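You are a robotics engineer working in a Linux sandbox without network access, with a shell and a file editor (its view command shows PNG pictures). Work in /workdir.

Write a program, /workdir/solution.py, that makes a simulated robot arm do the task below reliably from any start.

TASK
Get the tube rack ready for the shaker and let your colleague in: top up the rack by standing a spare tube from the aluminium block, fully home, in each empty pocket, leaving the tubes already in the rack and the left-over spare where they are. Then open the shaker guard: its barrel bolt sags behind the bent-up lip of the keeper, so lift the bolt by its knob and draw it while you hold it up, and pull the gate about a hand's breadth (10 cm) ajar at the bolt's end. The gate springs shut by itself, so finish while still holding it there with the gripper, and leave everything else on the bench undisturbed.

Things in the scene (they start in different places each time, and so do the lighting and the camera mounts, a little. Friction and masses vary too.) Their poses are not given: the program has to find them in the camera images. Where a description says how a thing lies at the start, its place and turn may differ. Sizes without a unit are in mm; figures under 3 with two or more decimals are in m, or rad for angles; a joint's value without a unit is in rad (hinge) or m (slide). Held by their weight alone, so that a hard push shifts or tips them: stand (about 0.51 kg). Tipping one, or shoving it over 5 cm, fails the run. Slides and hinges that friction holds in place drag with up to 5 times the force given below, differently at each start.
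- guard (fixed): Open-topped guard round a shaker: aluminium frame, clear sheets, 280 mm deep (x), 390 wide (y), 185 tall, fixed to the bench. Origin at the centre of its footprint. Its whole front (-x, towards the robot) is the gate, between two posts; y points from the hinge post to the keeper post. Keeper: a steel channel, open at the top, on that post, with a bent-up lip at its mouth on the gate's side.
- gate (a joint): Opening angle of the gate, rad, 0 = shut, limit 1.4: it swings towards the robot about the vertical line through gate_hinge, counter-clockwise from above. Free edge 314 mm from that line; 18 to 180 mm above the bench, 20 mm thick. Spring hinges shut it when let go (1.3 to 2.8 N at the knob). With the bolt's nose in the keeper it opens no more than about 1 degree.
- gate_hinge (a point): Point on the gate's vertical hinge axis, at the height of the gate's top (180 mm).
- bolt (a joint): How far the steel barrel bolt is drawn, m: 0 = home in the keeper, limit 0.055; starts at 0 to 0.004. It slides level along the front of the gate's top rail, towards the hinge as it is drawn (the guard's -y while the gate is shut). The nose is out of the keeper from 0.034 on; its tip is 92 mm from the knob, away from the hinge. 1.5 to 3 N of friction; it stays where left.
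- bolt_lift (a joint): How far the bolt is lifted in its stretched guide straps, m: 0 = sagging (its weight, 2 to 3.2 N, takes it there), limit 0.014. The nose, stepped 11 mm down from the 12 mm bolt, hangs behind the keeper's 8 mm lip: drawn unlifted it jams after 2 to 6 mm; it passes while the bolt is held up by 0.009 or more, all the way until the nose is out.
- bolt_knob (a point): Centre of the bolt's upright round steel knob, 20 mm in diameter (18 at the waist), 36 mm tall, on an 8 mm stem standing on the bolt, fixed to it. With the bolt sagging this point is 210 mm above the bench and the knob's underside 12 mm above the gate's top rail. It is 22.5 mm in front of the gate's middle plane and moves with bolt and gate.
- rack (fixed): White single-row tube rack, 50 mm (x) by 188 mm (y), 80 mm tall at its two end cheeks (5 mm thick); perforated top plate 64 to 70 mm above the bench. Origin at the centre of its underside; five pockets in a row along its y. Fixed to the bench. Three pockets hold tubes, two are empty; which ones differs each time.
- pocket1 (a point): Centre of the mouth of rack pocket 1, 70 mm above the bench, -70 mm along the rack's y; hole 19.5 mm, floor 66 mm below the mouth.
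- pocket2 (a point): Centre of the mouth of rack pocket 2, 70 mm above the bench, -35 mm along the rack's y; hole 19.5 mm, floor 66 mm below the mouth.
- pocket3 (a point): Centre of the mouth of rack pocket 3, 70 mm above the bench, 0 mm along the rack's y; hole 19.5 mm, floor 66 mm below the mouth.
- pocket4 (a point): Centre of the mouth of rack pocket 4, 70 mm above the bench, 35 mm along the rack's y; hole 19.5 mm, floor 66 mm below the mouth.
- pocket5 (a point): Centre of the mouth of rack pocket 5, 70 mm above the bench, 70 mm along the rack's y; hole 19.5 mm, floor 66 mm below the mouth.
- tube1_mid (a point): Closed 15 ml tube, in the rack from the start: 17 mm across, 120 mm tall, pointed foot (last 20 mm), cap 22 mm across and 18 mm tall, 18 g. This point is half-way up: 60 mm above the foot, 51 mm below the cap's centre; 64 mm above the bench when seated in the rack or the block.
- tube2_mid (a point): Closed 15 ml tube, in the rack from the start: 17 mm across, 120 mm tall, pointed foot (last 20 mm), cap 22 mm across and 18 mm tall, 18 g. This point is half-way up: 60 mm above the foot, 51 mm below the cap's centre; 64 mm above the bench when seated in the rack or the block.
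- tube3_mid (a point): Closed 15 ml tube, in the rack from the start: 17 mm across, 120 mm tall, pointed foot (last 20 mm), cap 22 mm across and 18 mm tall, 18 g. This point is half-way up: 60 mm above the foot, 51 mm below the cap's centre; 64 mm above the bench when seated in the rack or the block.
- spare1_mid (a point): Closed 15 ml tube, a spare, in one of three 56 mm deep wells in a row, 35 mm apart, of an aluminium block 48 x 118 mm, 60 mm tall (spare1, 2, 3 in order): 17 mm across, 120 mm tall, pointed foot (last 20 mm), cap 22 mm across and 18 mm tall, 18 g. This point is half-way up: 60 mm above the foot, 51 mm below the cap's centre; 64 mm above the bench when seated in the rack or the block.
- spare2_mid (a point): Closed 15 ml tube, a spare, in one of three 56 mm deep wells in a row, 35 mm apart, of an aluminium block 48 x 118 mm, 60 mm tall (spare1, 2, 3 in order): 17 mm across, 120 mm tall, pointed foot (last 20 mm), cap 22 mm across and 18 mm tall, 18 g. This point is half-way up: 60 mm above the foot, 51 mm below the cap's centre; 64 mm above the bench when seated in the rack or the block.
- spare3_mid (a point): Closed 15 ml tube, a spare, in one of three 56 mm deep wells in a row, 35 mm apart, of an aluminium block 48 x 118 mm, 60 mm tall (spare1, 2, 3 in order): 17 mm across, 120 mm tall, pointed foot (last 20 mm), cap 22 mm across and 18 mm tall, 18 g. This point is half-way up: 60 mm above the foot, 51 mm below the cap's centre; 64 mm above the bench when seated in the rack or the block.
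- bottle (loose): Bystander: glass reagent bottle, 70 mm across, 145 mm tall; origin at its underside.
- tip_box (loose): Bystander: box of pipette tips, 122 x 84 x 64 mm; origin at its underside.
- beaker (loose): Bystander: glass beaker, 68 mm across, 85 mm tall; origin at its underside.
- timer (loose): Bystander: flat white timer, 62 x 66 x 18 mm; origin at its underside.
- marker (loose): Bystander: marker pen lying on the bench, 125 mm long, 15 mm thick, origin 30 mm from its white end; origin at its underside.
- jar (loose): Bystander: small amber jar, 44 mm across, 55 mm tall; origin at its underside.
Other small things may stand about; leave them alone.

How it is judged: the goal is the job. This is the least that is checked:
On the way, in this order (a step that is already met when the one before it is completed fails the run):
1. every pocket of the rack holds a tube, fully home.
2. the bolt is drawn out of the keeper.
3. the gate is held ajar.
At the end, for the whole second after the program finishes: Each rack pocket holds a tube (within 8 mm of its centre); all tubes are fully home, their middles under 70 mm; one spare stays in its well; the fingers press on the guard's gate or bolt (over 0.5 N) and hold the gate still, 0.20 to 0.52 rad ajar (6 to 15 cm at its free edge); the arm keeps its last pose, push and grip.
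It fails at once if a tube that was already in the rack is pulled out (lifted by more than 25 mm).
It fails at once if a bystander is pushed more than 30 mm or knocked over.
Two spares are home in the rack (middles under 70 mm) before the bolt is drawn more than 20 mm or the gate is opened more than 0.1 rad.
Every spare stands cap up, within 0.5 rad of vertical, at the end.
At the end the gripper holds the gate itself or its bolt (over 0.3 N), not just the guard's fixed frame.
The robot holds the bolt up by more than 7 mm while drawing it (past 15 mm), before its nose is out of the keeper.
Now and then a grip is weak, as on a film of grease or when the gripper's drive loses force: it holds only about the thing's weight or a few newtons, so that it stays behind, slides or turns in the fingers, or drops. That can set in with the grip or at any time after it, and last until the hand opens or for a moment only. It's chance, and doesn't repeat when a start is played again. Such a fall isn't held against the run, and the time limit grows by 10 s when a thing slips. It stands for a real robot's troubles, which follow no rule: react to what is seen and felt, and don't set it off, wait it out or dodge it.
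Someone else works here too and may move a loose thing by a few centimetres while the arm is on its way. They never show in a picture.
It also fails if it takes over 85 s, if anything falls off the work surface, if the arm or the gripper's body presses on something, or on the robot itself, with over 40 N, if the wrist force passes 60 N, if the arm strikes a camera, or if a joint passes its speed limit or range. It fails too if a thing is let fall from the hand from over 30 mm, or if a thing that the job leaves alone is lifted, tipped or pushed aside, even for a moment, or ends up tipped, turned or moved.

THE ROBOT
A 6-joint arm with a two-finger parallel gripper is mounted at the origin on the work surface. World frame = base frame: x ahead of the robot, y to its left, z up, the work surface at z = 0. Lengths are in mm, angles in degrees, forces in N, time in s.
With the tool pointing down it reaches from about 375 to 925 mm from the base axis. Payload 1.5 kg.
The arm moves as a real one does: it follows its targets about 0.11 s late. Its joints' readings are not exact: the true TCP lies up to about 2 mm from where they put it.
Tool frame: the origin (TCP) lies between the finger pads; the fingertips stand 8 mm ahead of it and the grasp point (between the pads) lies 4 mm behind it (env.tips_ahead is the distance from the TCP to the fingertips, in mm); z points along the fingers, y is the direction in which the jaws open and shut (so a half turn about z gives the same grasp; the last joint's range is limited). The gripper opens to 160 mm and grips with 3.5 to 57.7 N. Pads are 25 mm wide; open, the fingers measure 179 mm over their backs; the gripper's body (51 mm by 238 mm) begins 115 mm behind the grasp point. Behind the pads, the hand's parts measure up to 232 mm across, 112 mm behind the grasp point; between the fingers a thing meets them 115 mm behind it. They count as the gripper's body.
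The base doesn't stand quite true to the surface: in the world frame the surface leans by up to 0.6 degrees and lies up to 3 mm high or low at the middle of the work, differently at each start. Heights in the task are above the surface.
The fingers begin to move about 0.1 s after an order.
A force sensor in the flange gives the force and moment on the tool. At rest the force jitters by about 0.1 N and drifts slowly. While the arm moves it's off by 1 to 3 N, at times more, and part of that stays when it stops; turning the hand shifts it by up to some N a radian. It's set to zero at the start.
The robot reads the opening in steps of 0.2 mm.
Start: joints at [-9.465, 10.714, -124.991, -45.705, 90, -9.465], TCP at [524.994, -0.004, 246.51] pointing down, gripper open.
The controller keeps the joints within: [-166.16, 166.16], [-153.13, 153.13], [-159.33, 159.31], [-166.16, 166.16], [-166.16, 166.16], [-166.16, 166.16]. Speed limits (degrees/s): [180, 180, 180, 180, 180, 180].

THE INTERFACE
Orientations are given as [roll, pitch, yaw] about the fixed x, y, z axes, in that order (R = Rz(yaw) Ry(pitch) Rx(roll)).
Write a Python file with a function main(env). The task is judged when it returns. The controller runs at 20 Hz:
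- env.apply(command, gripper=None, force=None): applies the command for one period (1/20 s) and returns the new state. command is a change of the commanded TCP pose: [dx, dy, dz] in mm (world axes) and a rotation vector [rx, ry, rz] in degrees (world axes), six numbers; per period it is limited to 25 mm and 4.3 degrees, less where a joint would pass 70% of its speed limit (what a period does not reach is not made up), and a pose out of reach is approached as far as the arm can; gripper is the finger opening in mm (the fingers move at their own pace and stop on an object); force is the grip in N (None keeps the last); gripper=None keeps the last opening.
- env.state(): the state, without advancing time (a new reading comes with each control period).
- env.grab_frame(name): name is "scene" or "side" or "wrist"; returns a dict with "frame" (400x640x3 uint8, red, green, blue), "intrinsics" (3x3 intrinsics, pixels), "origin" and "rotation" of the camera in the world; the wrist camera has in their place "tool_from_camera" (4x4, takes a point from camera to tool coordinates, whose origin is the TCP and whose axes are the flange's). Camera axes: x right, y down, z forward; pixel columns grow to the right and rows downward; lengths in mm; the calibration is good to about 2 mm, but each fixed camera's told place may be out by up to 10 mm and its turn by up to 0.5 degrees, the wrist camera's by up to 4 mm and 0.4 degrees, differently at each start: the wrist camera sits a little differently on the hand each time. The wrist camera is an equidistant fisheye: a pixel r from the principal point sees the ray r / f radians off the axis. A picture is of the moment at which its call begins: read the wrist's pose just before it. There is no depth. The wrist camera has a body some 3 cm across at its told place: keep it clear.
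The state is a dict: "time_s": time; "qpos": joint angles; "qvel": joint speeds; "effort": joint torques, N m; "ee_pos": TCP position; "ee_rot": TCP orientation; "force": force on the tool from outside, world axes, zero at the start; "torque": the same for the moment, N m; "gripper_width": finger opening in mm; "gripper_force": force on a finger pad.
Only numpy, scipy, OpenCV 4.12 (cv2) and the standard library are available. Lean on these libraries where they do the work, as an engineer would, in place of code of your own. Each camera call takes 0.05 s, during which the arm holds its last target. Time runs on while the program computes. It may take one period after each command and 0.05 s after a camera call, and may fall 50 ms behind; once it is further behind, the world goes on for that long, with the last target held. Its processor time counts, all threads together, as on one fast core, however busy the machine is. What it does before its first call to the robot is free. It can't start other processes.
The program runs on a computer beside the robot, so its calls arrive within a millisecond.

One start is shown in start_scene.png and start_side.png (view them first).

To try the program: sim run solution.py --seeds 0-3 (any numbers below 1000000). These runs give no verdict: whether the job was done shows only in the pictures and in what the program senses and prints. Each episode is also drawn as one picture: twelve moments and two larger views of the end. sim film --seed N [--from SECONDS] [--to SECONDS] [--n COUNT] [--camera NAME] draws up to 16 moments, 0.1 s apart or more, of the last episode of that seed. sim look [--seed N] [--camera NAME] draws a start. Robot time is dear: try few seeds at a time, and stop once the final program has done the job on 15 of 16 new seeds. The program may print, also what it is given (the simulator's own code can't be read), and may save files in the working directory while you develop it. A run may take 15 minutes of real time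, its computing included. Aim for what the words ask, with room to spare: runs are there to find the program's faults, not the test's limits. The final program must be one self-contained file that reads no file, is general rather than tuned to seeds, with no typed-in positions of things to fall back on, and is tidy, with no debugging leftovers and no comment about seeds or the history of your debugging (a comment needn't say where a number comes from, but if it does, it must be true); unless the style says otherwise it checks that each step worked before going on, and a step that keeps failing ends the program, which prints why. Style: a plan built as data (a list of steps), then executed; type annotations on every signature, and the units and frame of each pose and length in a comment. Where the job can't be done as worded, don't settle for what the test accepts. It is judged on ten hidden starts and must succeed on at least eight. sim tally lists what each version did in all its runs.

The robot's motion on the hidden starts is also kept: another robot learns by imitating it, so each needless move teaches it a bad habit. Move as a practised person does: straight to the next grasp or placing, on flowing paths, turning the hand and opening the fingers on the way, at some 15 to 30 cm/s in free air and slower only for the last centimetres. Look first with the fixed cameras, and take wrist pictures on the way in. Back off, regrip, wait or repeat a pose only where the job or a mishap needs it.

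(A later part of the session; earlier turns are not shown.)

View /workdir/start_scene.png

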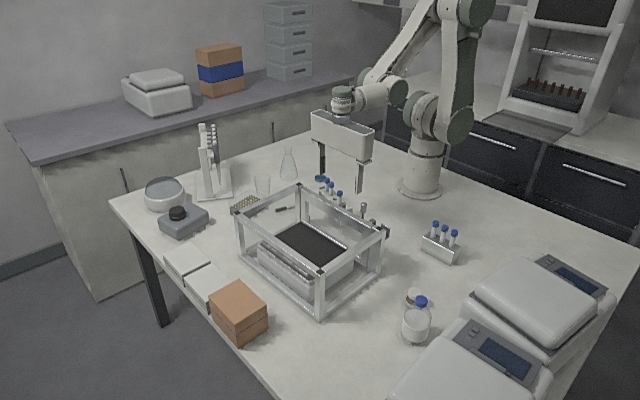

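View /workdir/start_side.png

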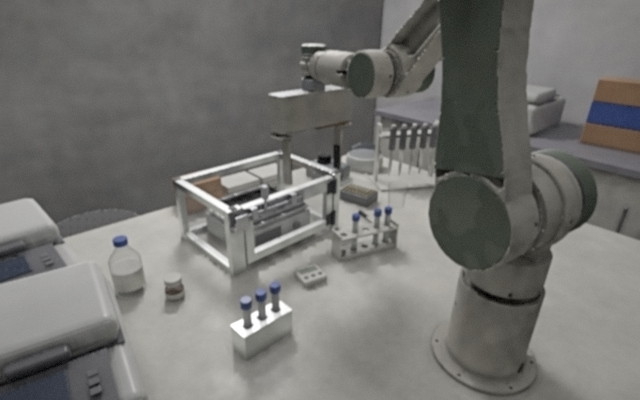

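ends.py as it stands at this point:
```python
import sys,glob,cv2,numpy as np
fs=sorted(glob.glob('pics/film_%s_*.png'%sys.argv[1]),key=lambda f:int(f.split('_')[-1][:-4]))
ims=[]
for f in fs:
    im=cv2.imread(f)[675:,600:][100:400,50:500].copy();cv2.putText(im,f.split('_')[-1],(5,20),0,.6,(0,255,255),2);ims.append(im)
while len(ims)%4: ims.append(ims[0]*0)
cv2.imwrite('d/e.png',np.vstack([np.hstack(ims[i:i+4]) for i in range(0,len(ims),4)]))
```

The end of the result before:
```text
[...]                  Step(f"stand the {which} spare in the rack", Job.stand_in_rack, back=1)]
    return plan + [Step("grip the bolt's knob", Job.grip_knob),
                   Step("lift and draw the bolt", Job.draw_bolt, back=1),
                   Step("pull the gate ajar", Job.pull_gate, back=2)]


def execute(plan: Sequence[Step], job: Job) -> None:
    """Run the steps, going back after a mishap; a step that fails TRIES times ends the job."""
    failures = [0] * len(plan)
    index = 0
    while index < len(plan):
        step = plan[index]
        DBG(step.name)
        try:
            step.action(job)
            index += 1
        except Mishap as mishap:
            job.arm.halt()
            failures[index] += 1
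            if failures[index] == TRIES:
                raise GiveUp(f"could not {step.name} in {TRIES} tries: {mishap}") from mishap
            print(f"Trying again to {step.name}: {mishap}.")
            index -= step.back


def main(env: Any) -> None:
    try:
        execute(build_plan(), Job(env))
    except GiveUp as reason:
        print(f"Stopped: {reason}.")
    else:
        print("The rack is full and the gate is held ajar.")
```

```bash
cd /workdir && sim run solution.py --seeds 3000-3015 2>&1 | tail -90; n=$(ls -t pics | head -1 | cut -d_ -f2); echo $n; python3 ends.py $n
```

```text
seed 3000: ran (28.83 s, 0.28 s of it while the program computed)
  peaks (forces smoothed over 0.04 s; joint_speed as a share of its limit): {'wrist_N': 13.77, 'joint_speed': 0.51}
  printed:
    The rack is full and the gate is held ajar.
seed 3001: ran (30.44 s, 0.19 s of it while the program computed)
  peaks (forces smoothed over 0.04 s; joint_speed as a share of its limit): {'wrist_N': 14.32, 'joint_speed': 0.63}
  printed:
    The rack is full and the gate is held ajar.
seed 3002: ran (27.33 s, 0.28 s of it while the program computed)
  peaks (forces smoothed over 0.04 s; joint_speed as a share of its limit): {'wrist_N': 17.29, 'joint_speed': 0.61}
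  printed:
    The rack is full and the gate is held ajar.
seed 3003: ran (28.13 s, 0.33 s of it while the program computed)
  peaks (forces smoothed over 0.04 s; joint_speed as a share of its limit): {'wrist_N': 11.02, 'joint_speed': 0.49}
  printed:
    The rack is full and the gate is held ajar.
seed 3004: ran (26.62 s, 0.27 s of it while the program computed)
  peaks (forces smoothed over 0.04 s; joint_speed as a share of its limit): {'wrist_N': 19.51, 'joint_speed': 0.55}
  printed:
    The rack is full and the gate is held ajar.
seed 3005: ran (30.0 s, 0.25 s of it while the program computed)
  peaks (forces smoothed over 0.04 s; joint_speed as a share of its limit): {'wrist_N': 15.33, 'joint_speed': 0.49}
  printed:
    Trying again to stand the first spare in the rack: the tube slipped out of the fingers.
    The rack is full and the gate is held ajar.
seed 3006: ran (27.83 s, 0.28 s of it while the program computed)
  peaks (forces smoothed over 0.04 s; joint_speed as a share of its limit): {'wrist_N': 20.46, 'joint_speed': 0.61}
  printed:
    The rack is full and the gate is held ajar.
seed 3007: ran (26.01 s, 0.26 s of it while the program computed)
  peaks (forces smoothed over 0.04 s; joint_speed as a share of its limit): {'wrist_N': 18.31, 'joint_speed': 0.55}
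  printed:
    The rack is full and the gate is held ajar.
seed 3008: ran (27.42 s, 0.27 s of it while the program computed)
  peaks (forces smoothed over 0.04 s; joint_speed as a share of its limit): {'wrist_N': 20.27, 'joint_speed': 0.51}
  printed:
    The rack is full and the gate is held ajar.
seed 3009: ran (24.97 s, 0.42 s of it while the program computed)
  peaks (forces smoothed over 0.04 s; joint_speed as a share of its limit): {'wrist_N': 11.73, 'joint_speed': 0.52}
  printed:
    The rack is full and the gate is held ajar.
seed 3010: ran (26.64 s, 0.24 s of it while the program computed)
  peaks (forces smoothed over 0.04 s; joint_speed as a share of its limit): {'wrist_N': 10.65, 'joint_speed': 0.55}
  printed:
    The rack is full and the gate is held ajar.
seed 3011: ran (28.2 s, 0.25 s of it while the program computed)
  peaks (forces smoothed over 0.04 s; joint_speed as a share of its limit): {'wrist_N': 15.89, 'joint_speed': 0.66}
  printed:
    The rack is full and the gate is held ajar.
seed 3012: ran (26.94 s, 0.54 s of it while the program computed)
  peaks (forces smoothed over 0.04 s; joint_speed as a share of its limit): {'wrist_N': 19.68, 'joint_speed': 0.54}
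  printed:
    The rack is full and the gate is held ajar.
seed 3013: ran (28.52 s, 0.42 s of it while the program computed)
  peaks (forces smoothed over 0.04 s; joint_speed as a share of its limit): {'wrist_N': 22.1, 'joint_speed': 0.57}
  printed:
    The rack is full and the gate is held ajar.
seed 3014: ran (25.39 s, 0.34 s of it while the program computed)
  peaks (forces smoothed over 0.04 s; joint_speed as a share of its limit): {'wrist_N': 19.67, 'joint_speed': 0.59}
  printed:
    The rack is full and the gate is held ajar.
seed 3015: ran (26.85 s, 0.35 s of it while the program computed)
  peaks (forces smoothed over 0.04 s; joint_speed as a share of its limit): {'wrist_N': 12.69, 'joint_speed': 0.57}
  printed:
    The rack is full and the gate is held ajar.
seed 3000 drawn, picture: /workdir/pics/film_111_3000.png
seed 3001 drawn, picture: /workdir/pics/film_111_3001.png
seed 3002 drawn, picture: /workdir/pics/film_111_3002.png
seed 3003 drawn, picture: /workdir/pics/film_111_3003.png
seed 3004 drawn, picture: /workdir/pics/film_111_3004.png
seed 3005 drawn, picture: /workdir/pics/film_111_3005.png
seed 3006 drawn, picture: /workdir/pics/film_111_3006.png
seed 3007 drawn, picture: /workdir/pics/film_111_3007.png
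seed 3008 drawn, picture: /workdir/pics/film_111_3008.png
seed 3009 drawn, picture: /workdir/pics/film_111_3009.png
seed 3010 drawn, picture: /workdir/pics/film_111_3010.png
seed 3011 drawn, picture: /workdir/pics/film_111_3011.png
seed 3012 drawn, picture: /workdir/pics/film_111_3012.png
seed 3013 drawn, picture: /workdir/pics/film_111_3013.png
seed 3014 drawn, picture: /workdir/pics/film_111_3014.png
seed 3015 drawn, picture: /workdir/pics/film_111_3015.png
16 run
111
```

View /workdir/d/e.png

View /workdir/pics/film_111_3005.png

```bash
cd /workdir && sim tally | tail -30; grep -nE "^(import|from) |open\(|print\(" solution.py; sed -n 1,30p solution.py
```

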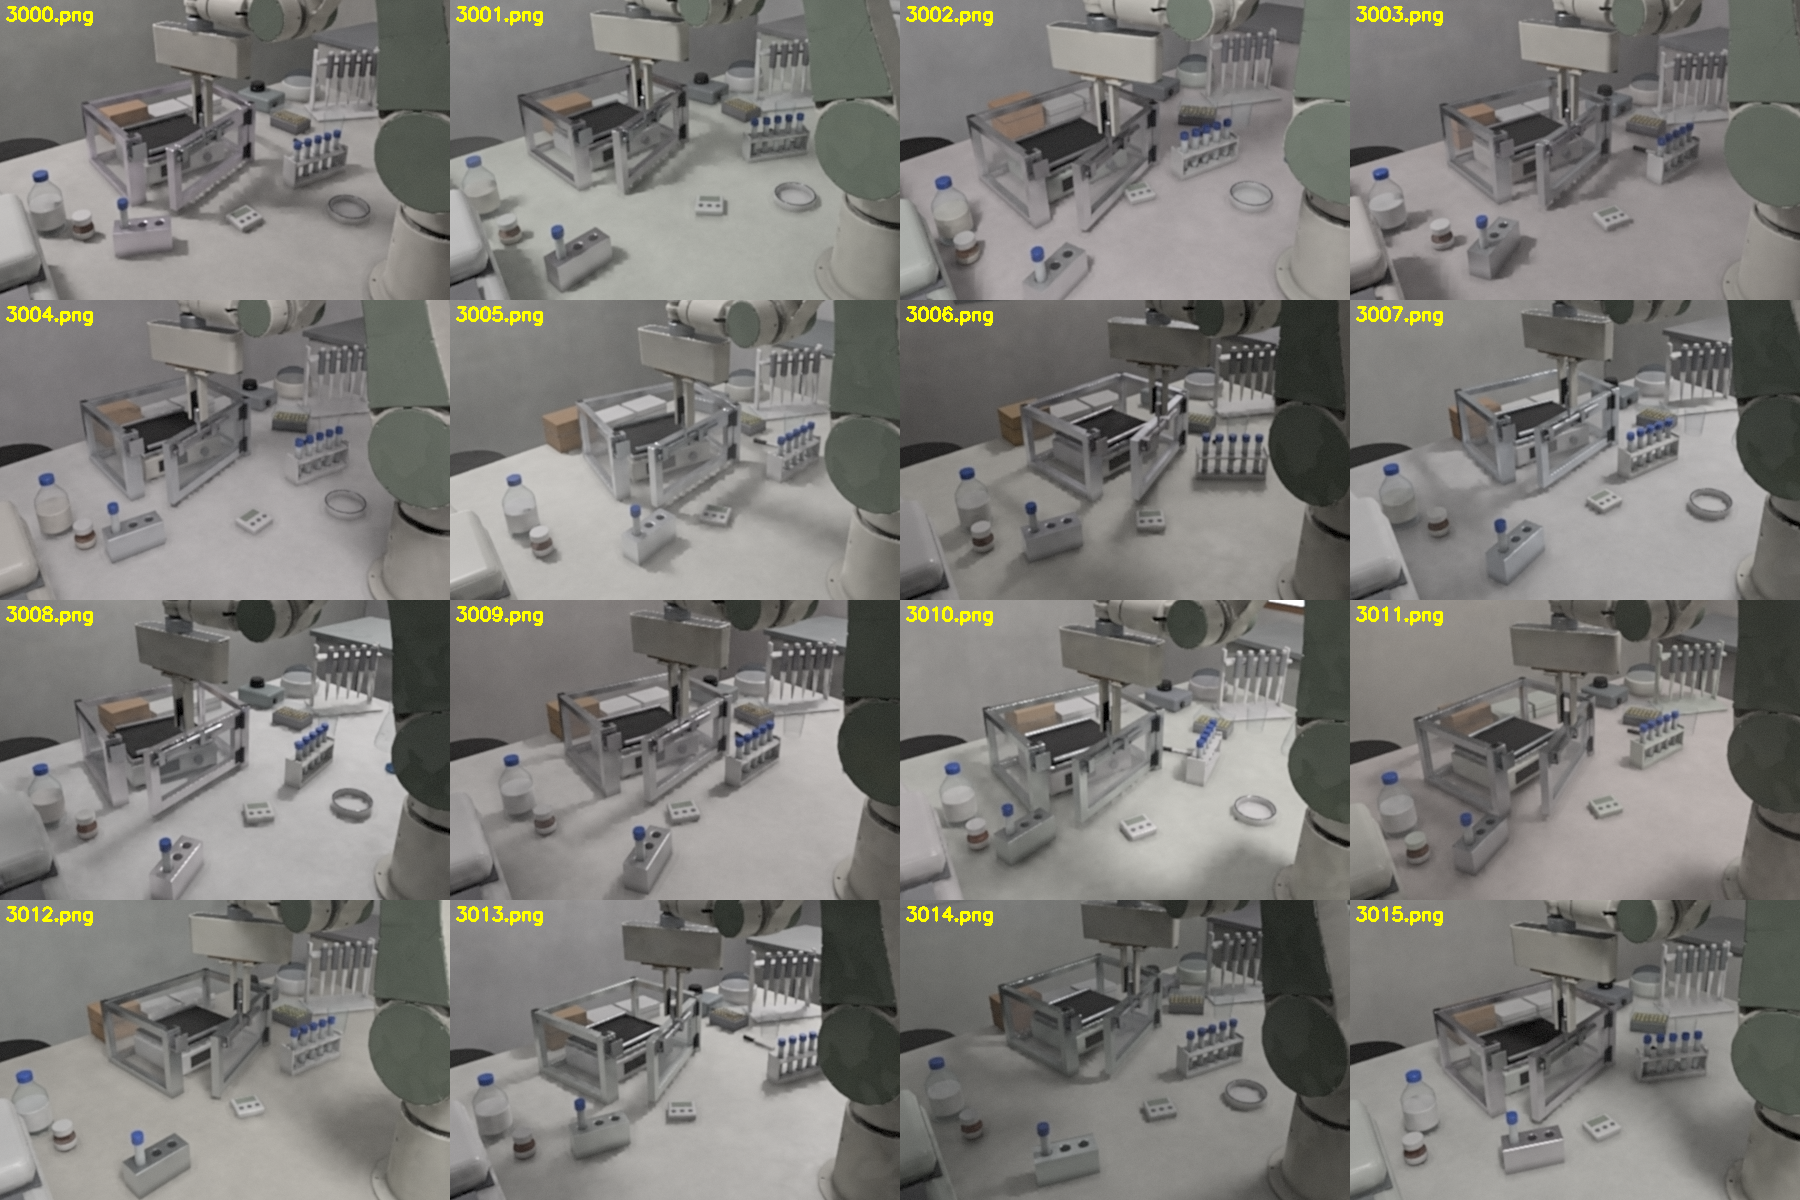

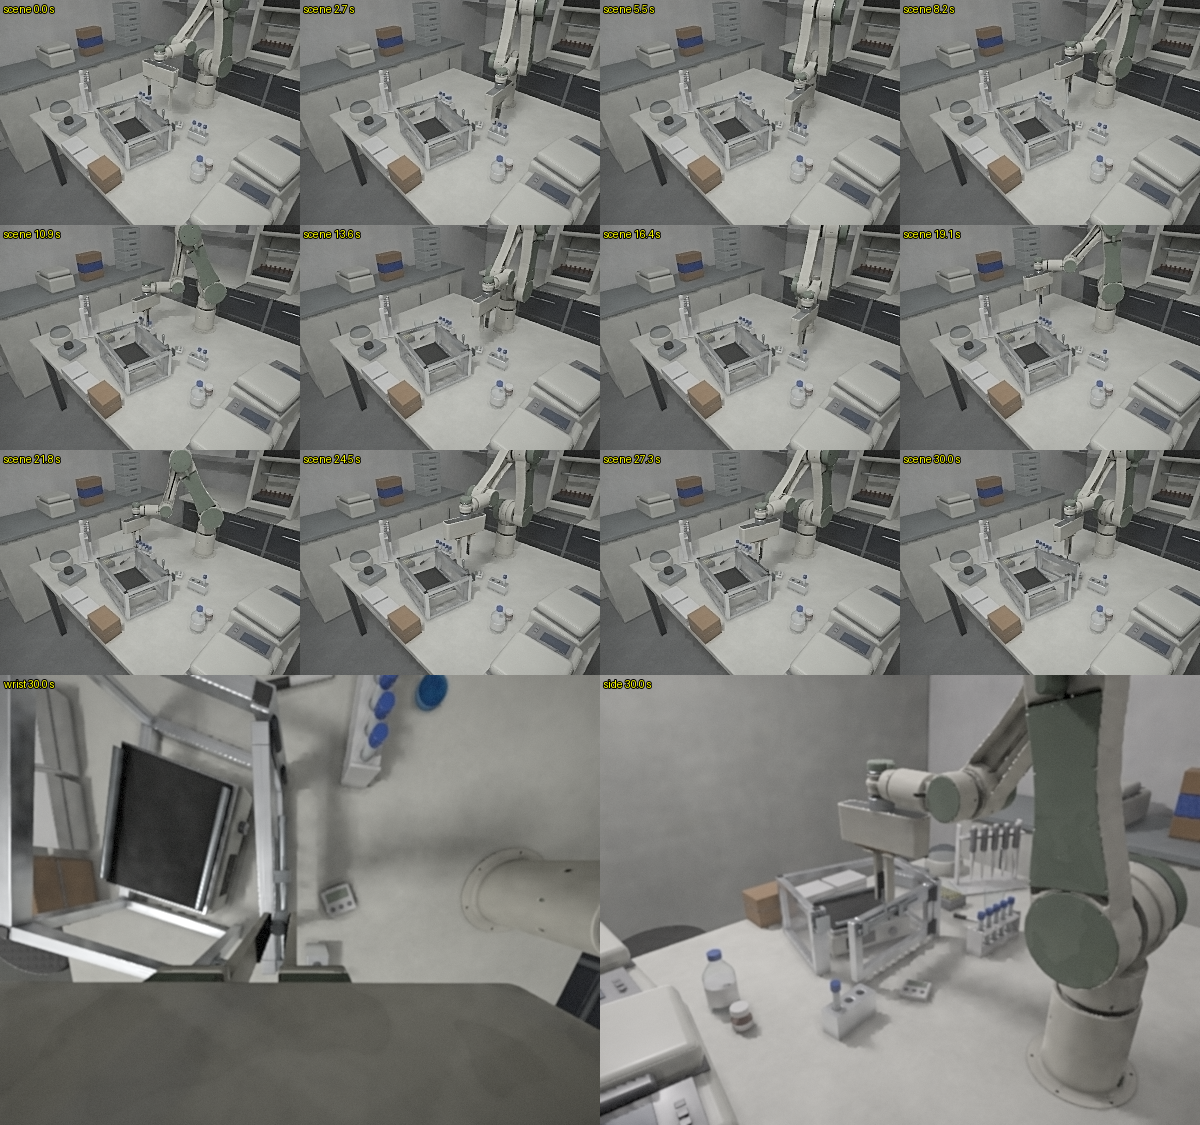

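```text
versions 1-9: 47 runs
version 10, dev41.py: 1 runs, on seeds 41; peak wrist force 10 N, highest fall 55 mm, largest shift of a thing to be left alone 0 mm
version 11, dev42.py: 1 runs, on seeds 42; peak wrist force 19 N, highest fall 0 mm, largest shift of a thing to be left alone 0 mm
version 12, dev43.py: 1 runs, on seeds 43; peak wrist force 5 N, highest fall 115 mm, largest shift of a thing to be left alone 0 mm
version 13, dev40.py: 1 runs, on seeds 40; peak wrist force 20 N, highest fall 0 mm, largest shift of a thing to be left alone 0 mm
version 14, dev41.py: 1 runs, on seeds 41; peak wrist force 10 N, highest fall 53 mm, largest shift of a thing to be left alone 0 mm
version 15, dev44.py: 1 runs, on seeds 44; peak wrist force 12 N, highest fall 0 mm, largest shift of a thing to be left alone 0 mm
version 16, solution.py: 16 runs, on seeds 1000-1015; peak wrist force 30 N, highest fall 0 mm, largest shift of a thing to be left alone 0 mm
version 17, dev.py: 3 runs, on seeds 1005-1006,1015; peak wrist force 23 N, highest fall 0 mm, largest shift of a thing to be left alone 0 mm
version 18, dev.py: 3 runs, on seeds 11,1015,2003; peak wrist force 13 N, highest fall 0 mm, largest shift of a thing to be left alone 0 mm
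version 19, solution.py: 16 runs, on seeds 2000-2015; peak wrist force 23 N, highest fall 20 mm, largest shift of a thing to be left alone 0 mm
version 20, dev.py: 4 runs, on seeds 36,2003,2009,2012; peak wrist force 26 N, highest fall 0 mm, largest shift of a thing to be left alone 0 mm
version 21, solution.py as it stands: 16 runs, on seeds 3000-3015; peak wrist force 22 N, highest fall 0 mm, largest shift of a thing to be left alone 0 mm
7:from __future__ import annotations
9:import itertools
10:from dataclasses import dataclass, field
11:from functools import cached_property
12:from typing import Any, Callable, Optional, Sequence
14:import cv2
15:import numpy as np
16:from scipy.optimize import least_squares
17:from scipy.spatial.transform import Rotation
910:            print("Seating a tube that leans in its pocket.")
1182:            print(f"Trying again to {step.name}: {mishap}.")
1190:        print(f"Stopped: {reason}.")
1192:        print("The rack is full and the gate is held ajar.")
"""Top up the tube rack from the block, then draw the guard's bolt and hold its gate ajar.

Lengths are in mm, angles in degrees, forces in N and times in s. Points are in the world
(robot base) frame unless a comment says otherwise. A thing's pose is [x, y, z, yaw] of its
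origin; a hand pose is [x, y, z, yaw] of the TCP, with the fingers pointing down.
"""
from __future__ import annotations

import itertools
from dataclasses import dataclass, field
from functools import cached_property
from typing import Any, Callable, Optional, Sequence

import cv2
import numpy as np
from scipy.optimize import least_squares
from scipy.spatial.transform import Rotation

Array = np.ndarray
UP = np.array([0.0, 0.0, 1.0])

# Tubes, rack and block: mm; heights are above the bench, with the tube seated.
PITCH = 35.0
CAP_RADIUS, CAP_HEIGHT, CAP_TOP = 11.0, 18.0, 124.0
CAP_MID = CAP_TOP - CAP_HEIGHT / 2
TUBE_RADIUS, TUBE_LENGTH = 8.5, 120.0
HOLE_RADIUS, MOUTH = 9.75, 70.0
PERCH = 16.0  # how much too high a tube stands when its foot has missed the hole in the rack's lower plate
RACK_SIZE, BLOCK_SIZE = (50.0, 188.0, 70.0), (48.0, 118.0, 60.0)
```

```bash
cd /workdir && python3 - <<'E'
import cv2,numpy as np
c={3000:(315,155),3001:(775,135),3002:(1205,145),3003:(1672,150),3004:(318,450),3005:(792,448),3006:(1230,458),3007:(1648,445),3008:(310,757),3009:(752,755),3010:(1203,750),3011:(1657,738),3012:(310,1045),3013:(795,1058),3014:(1210,1047),3015:(1672,1055)}
im=cv2.imread('d/e.png');o=[]
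for s,(x,y) in c.items():
    t=cv2.resize(im[y-45:y+45,x-55:x+55],None,fx=3.6,fy=3.6,interpolation=cv2.INTER_CUBIC);cv2.putText(t,str(s),(5,20),0,.6,(0,255,255),2);o.append(t)
cv2.imwrite('d/z.png',np.vstack([np.hstack(o[i:i+4]) for i in range(0,16,4)]))
E
```

View /workdir/d/z.png

View /workdir/pics/film_111_3013.png

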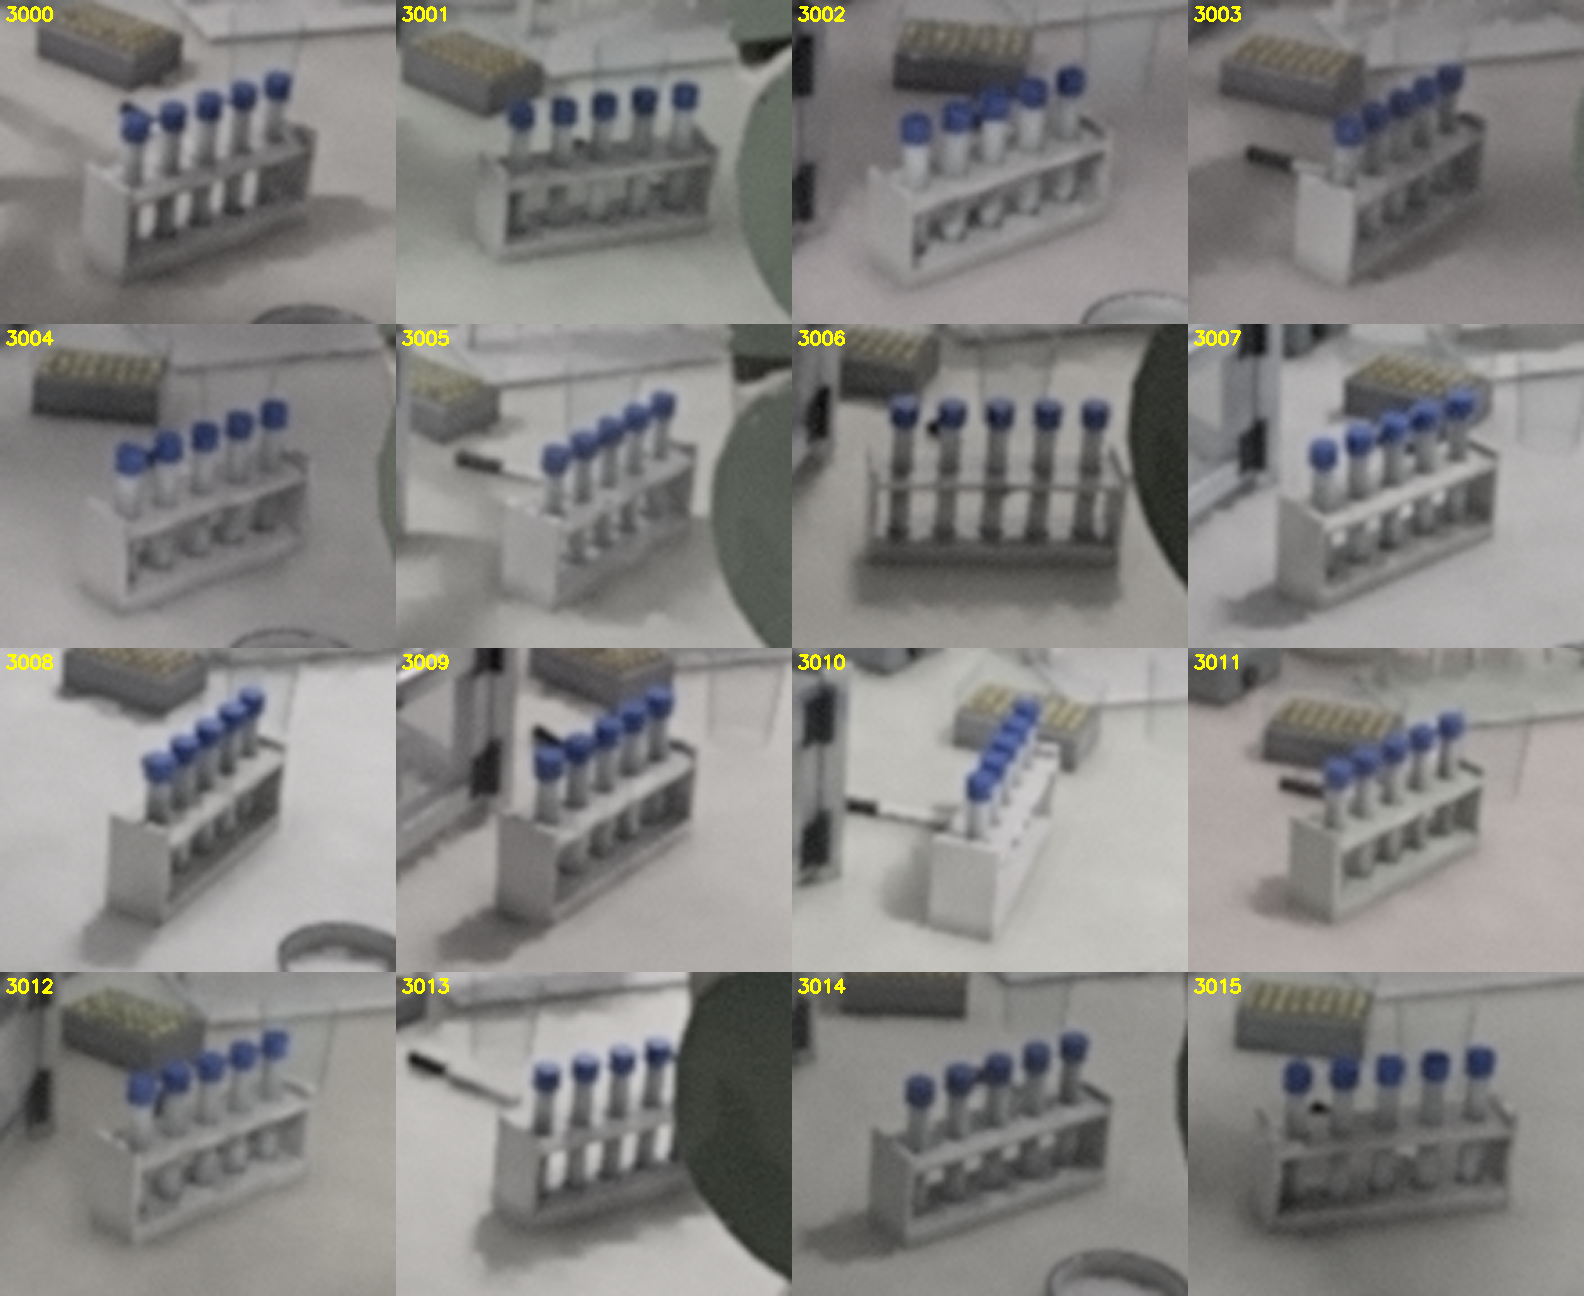

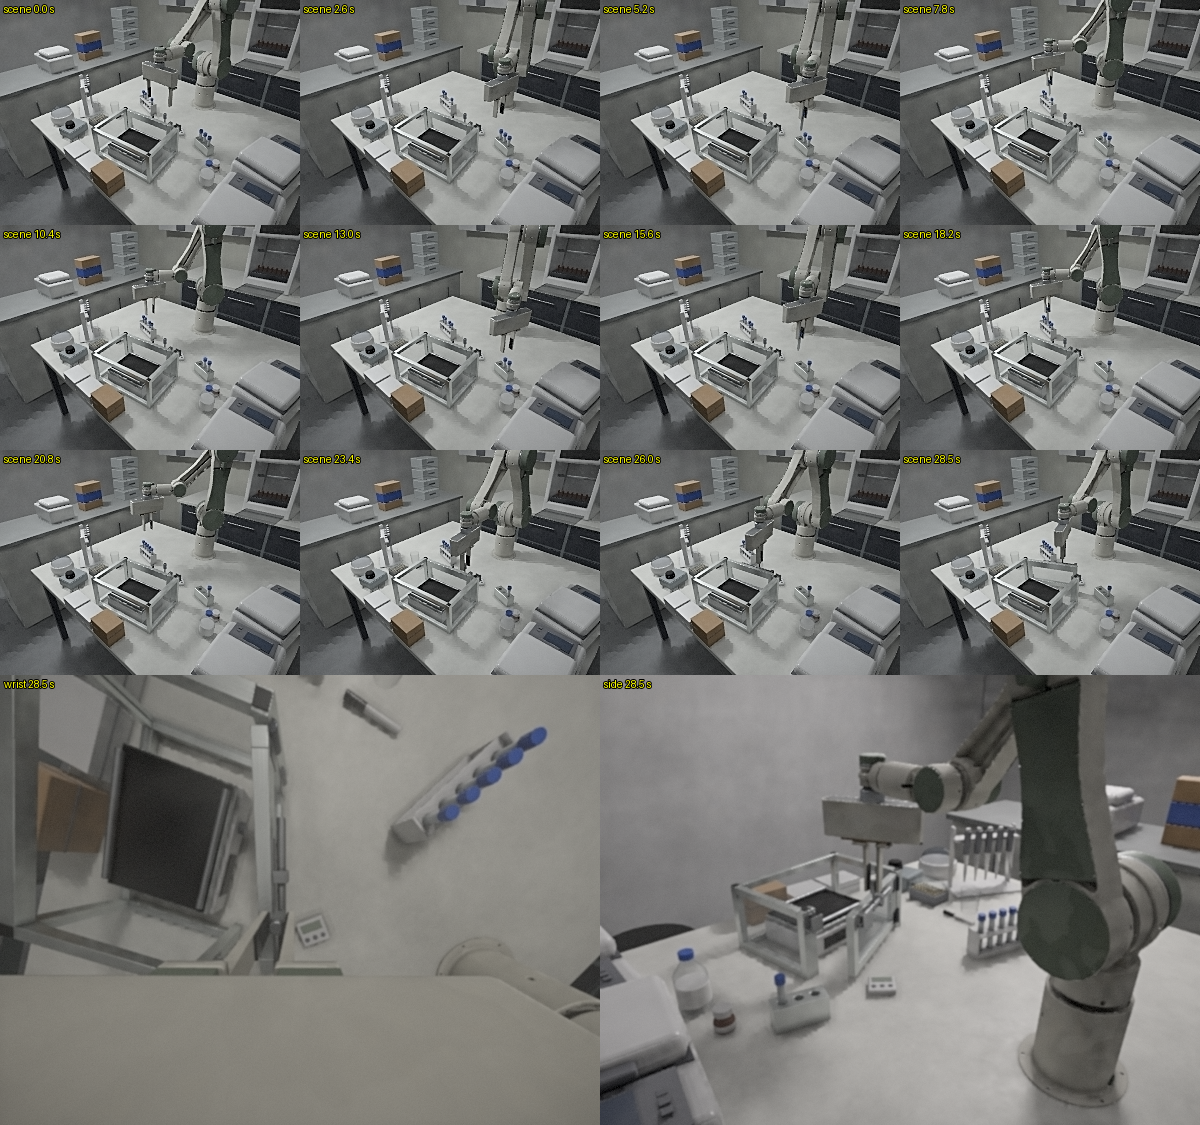

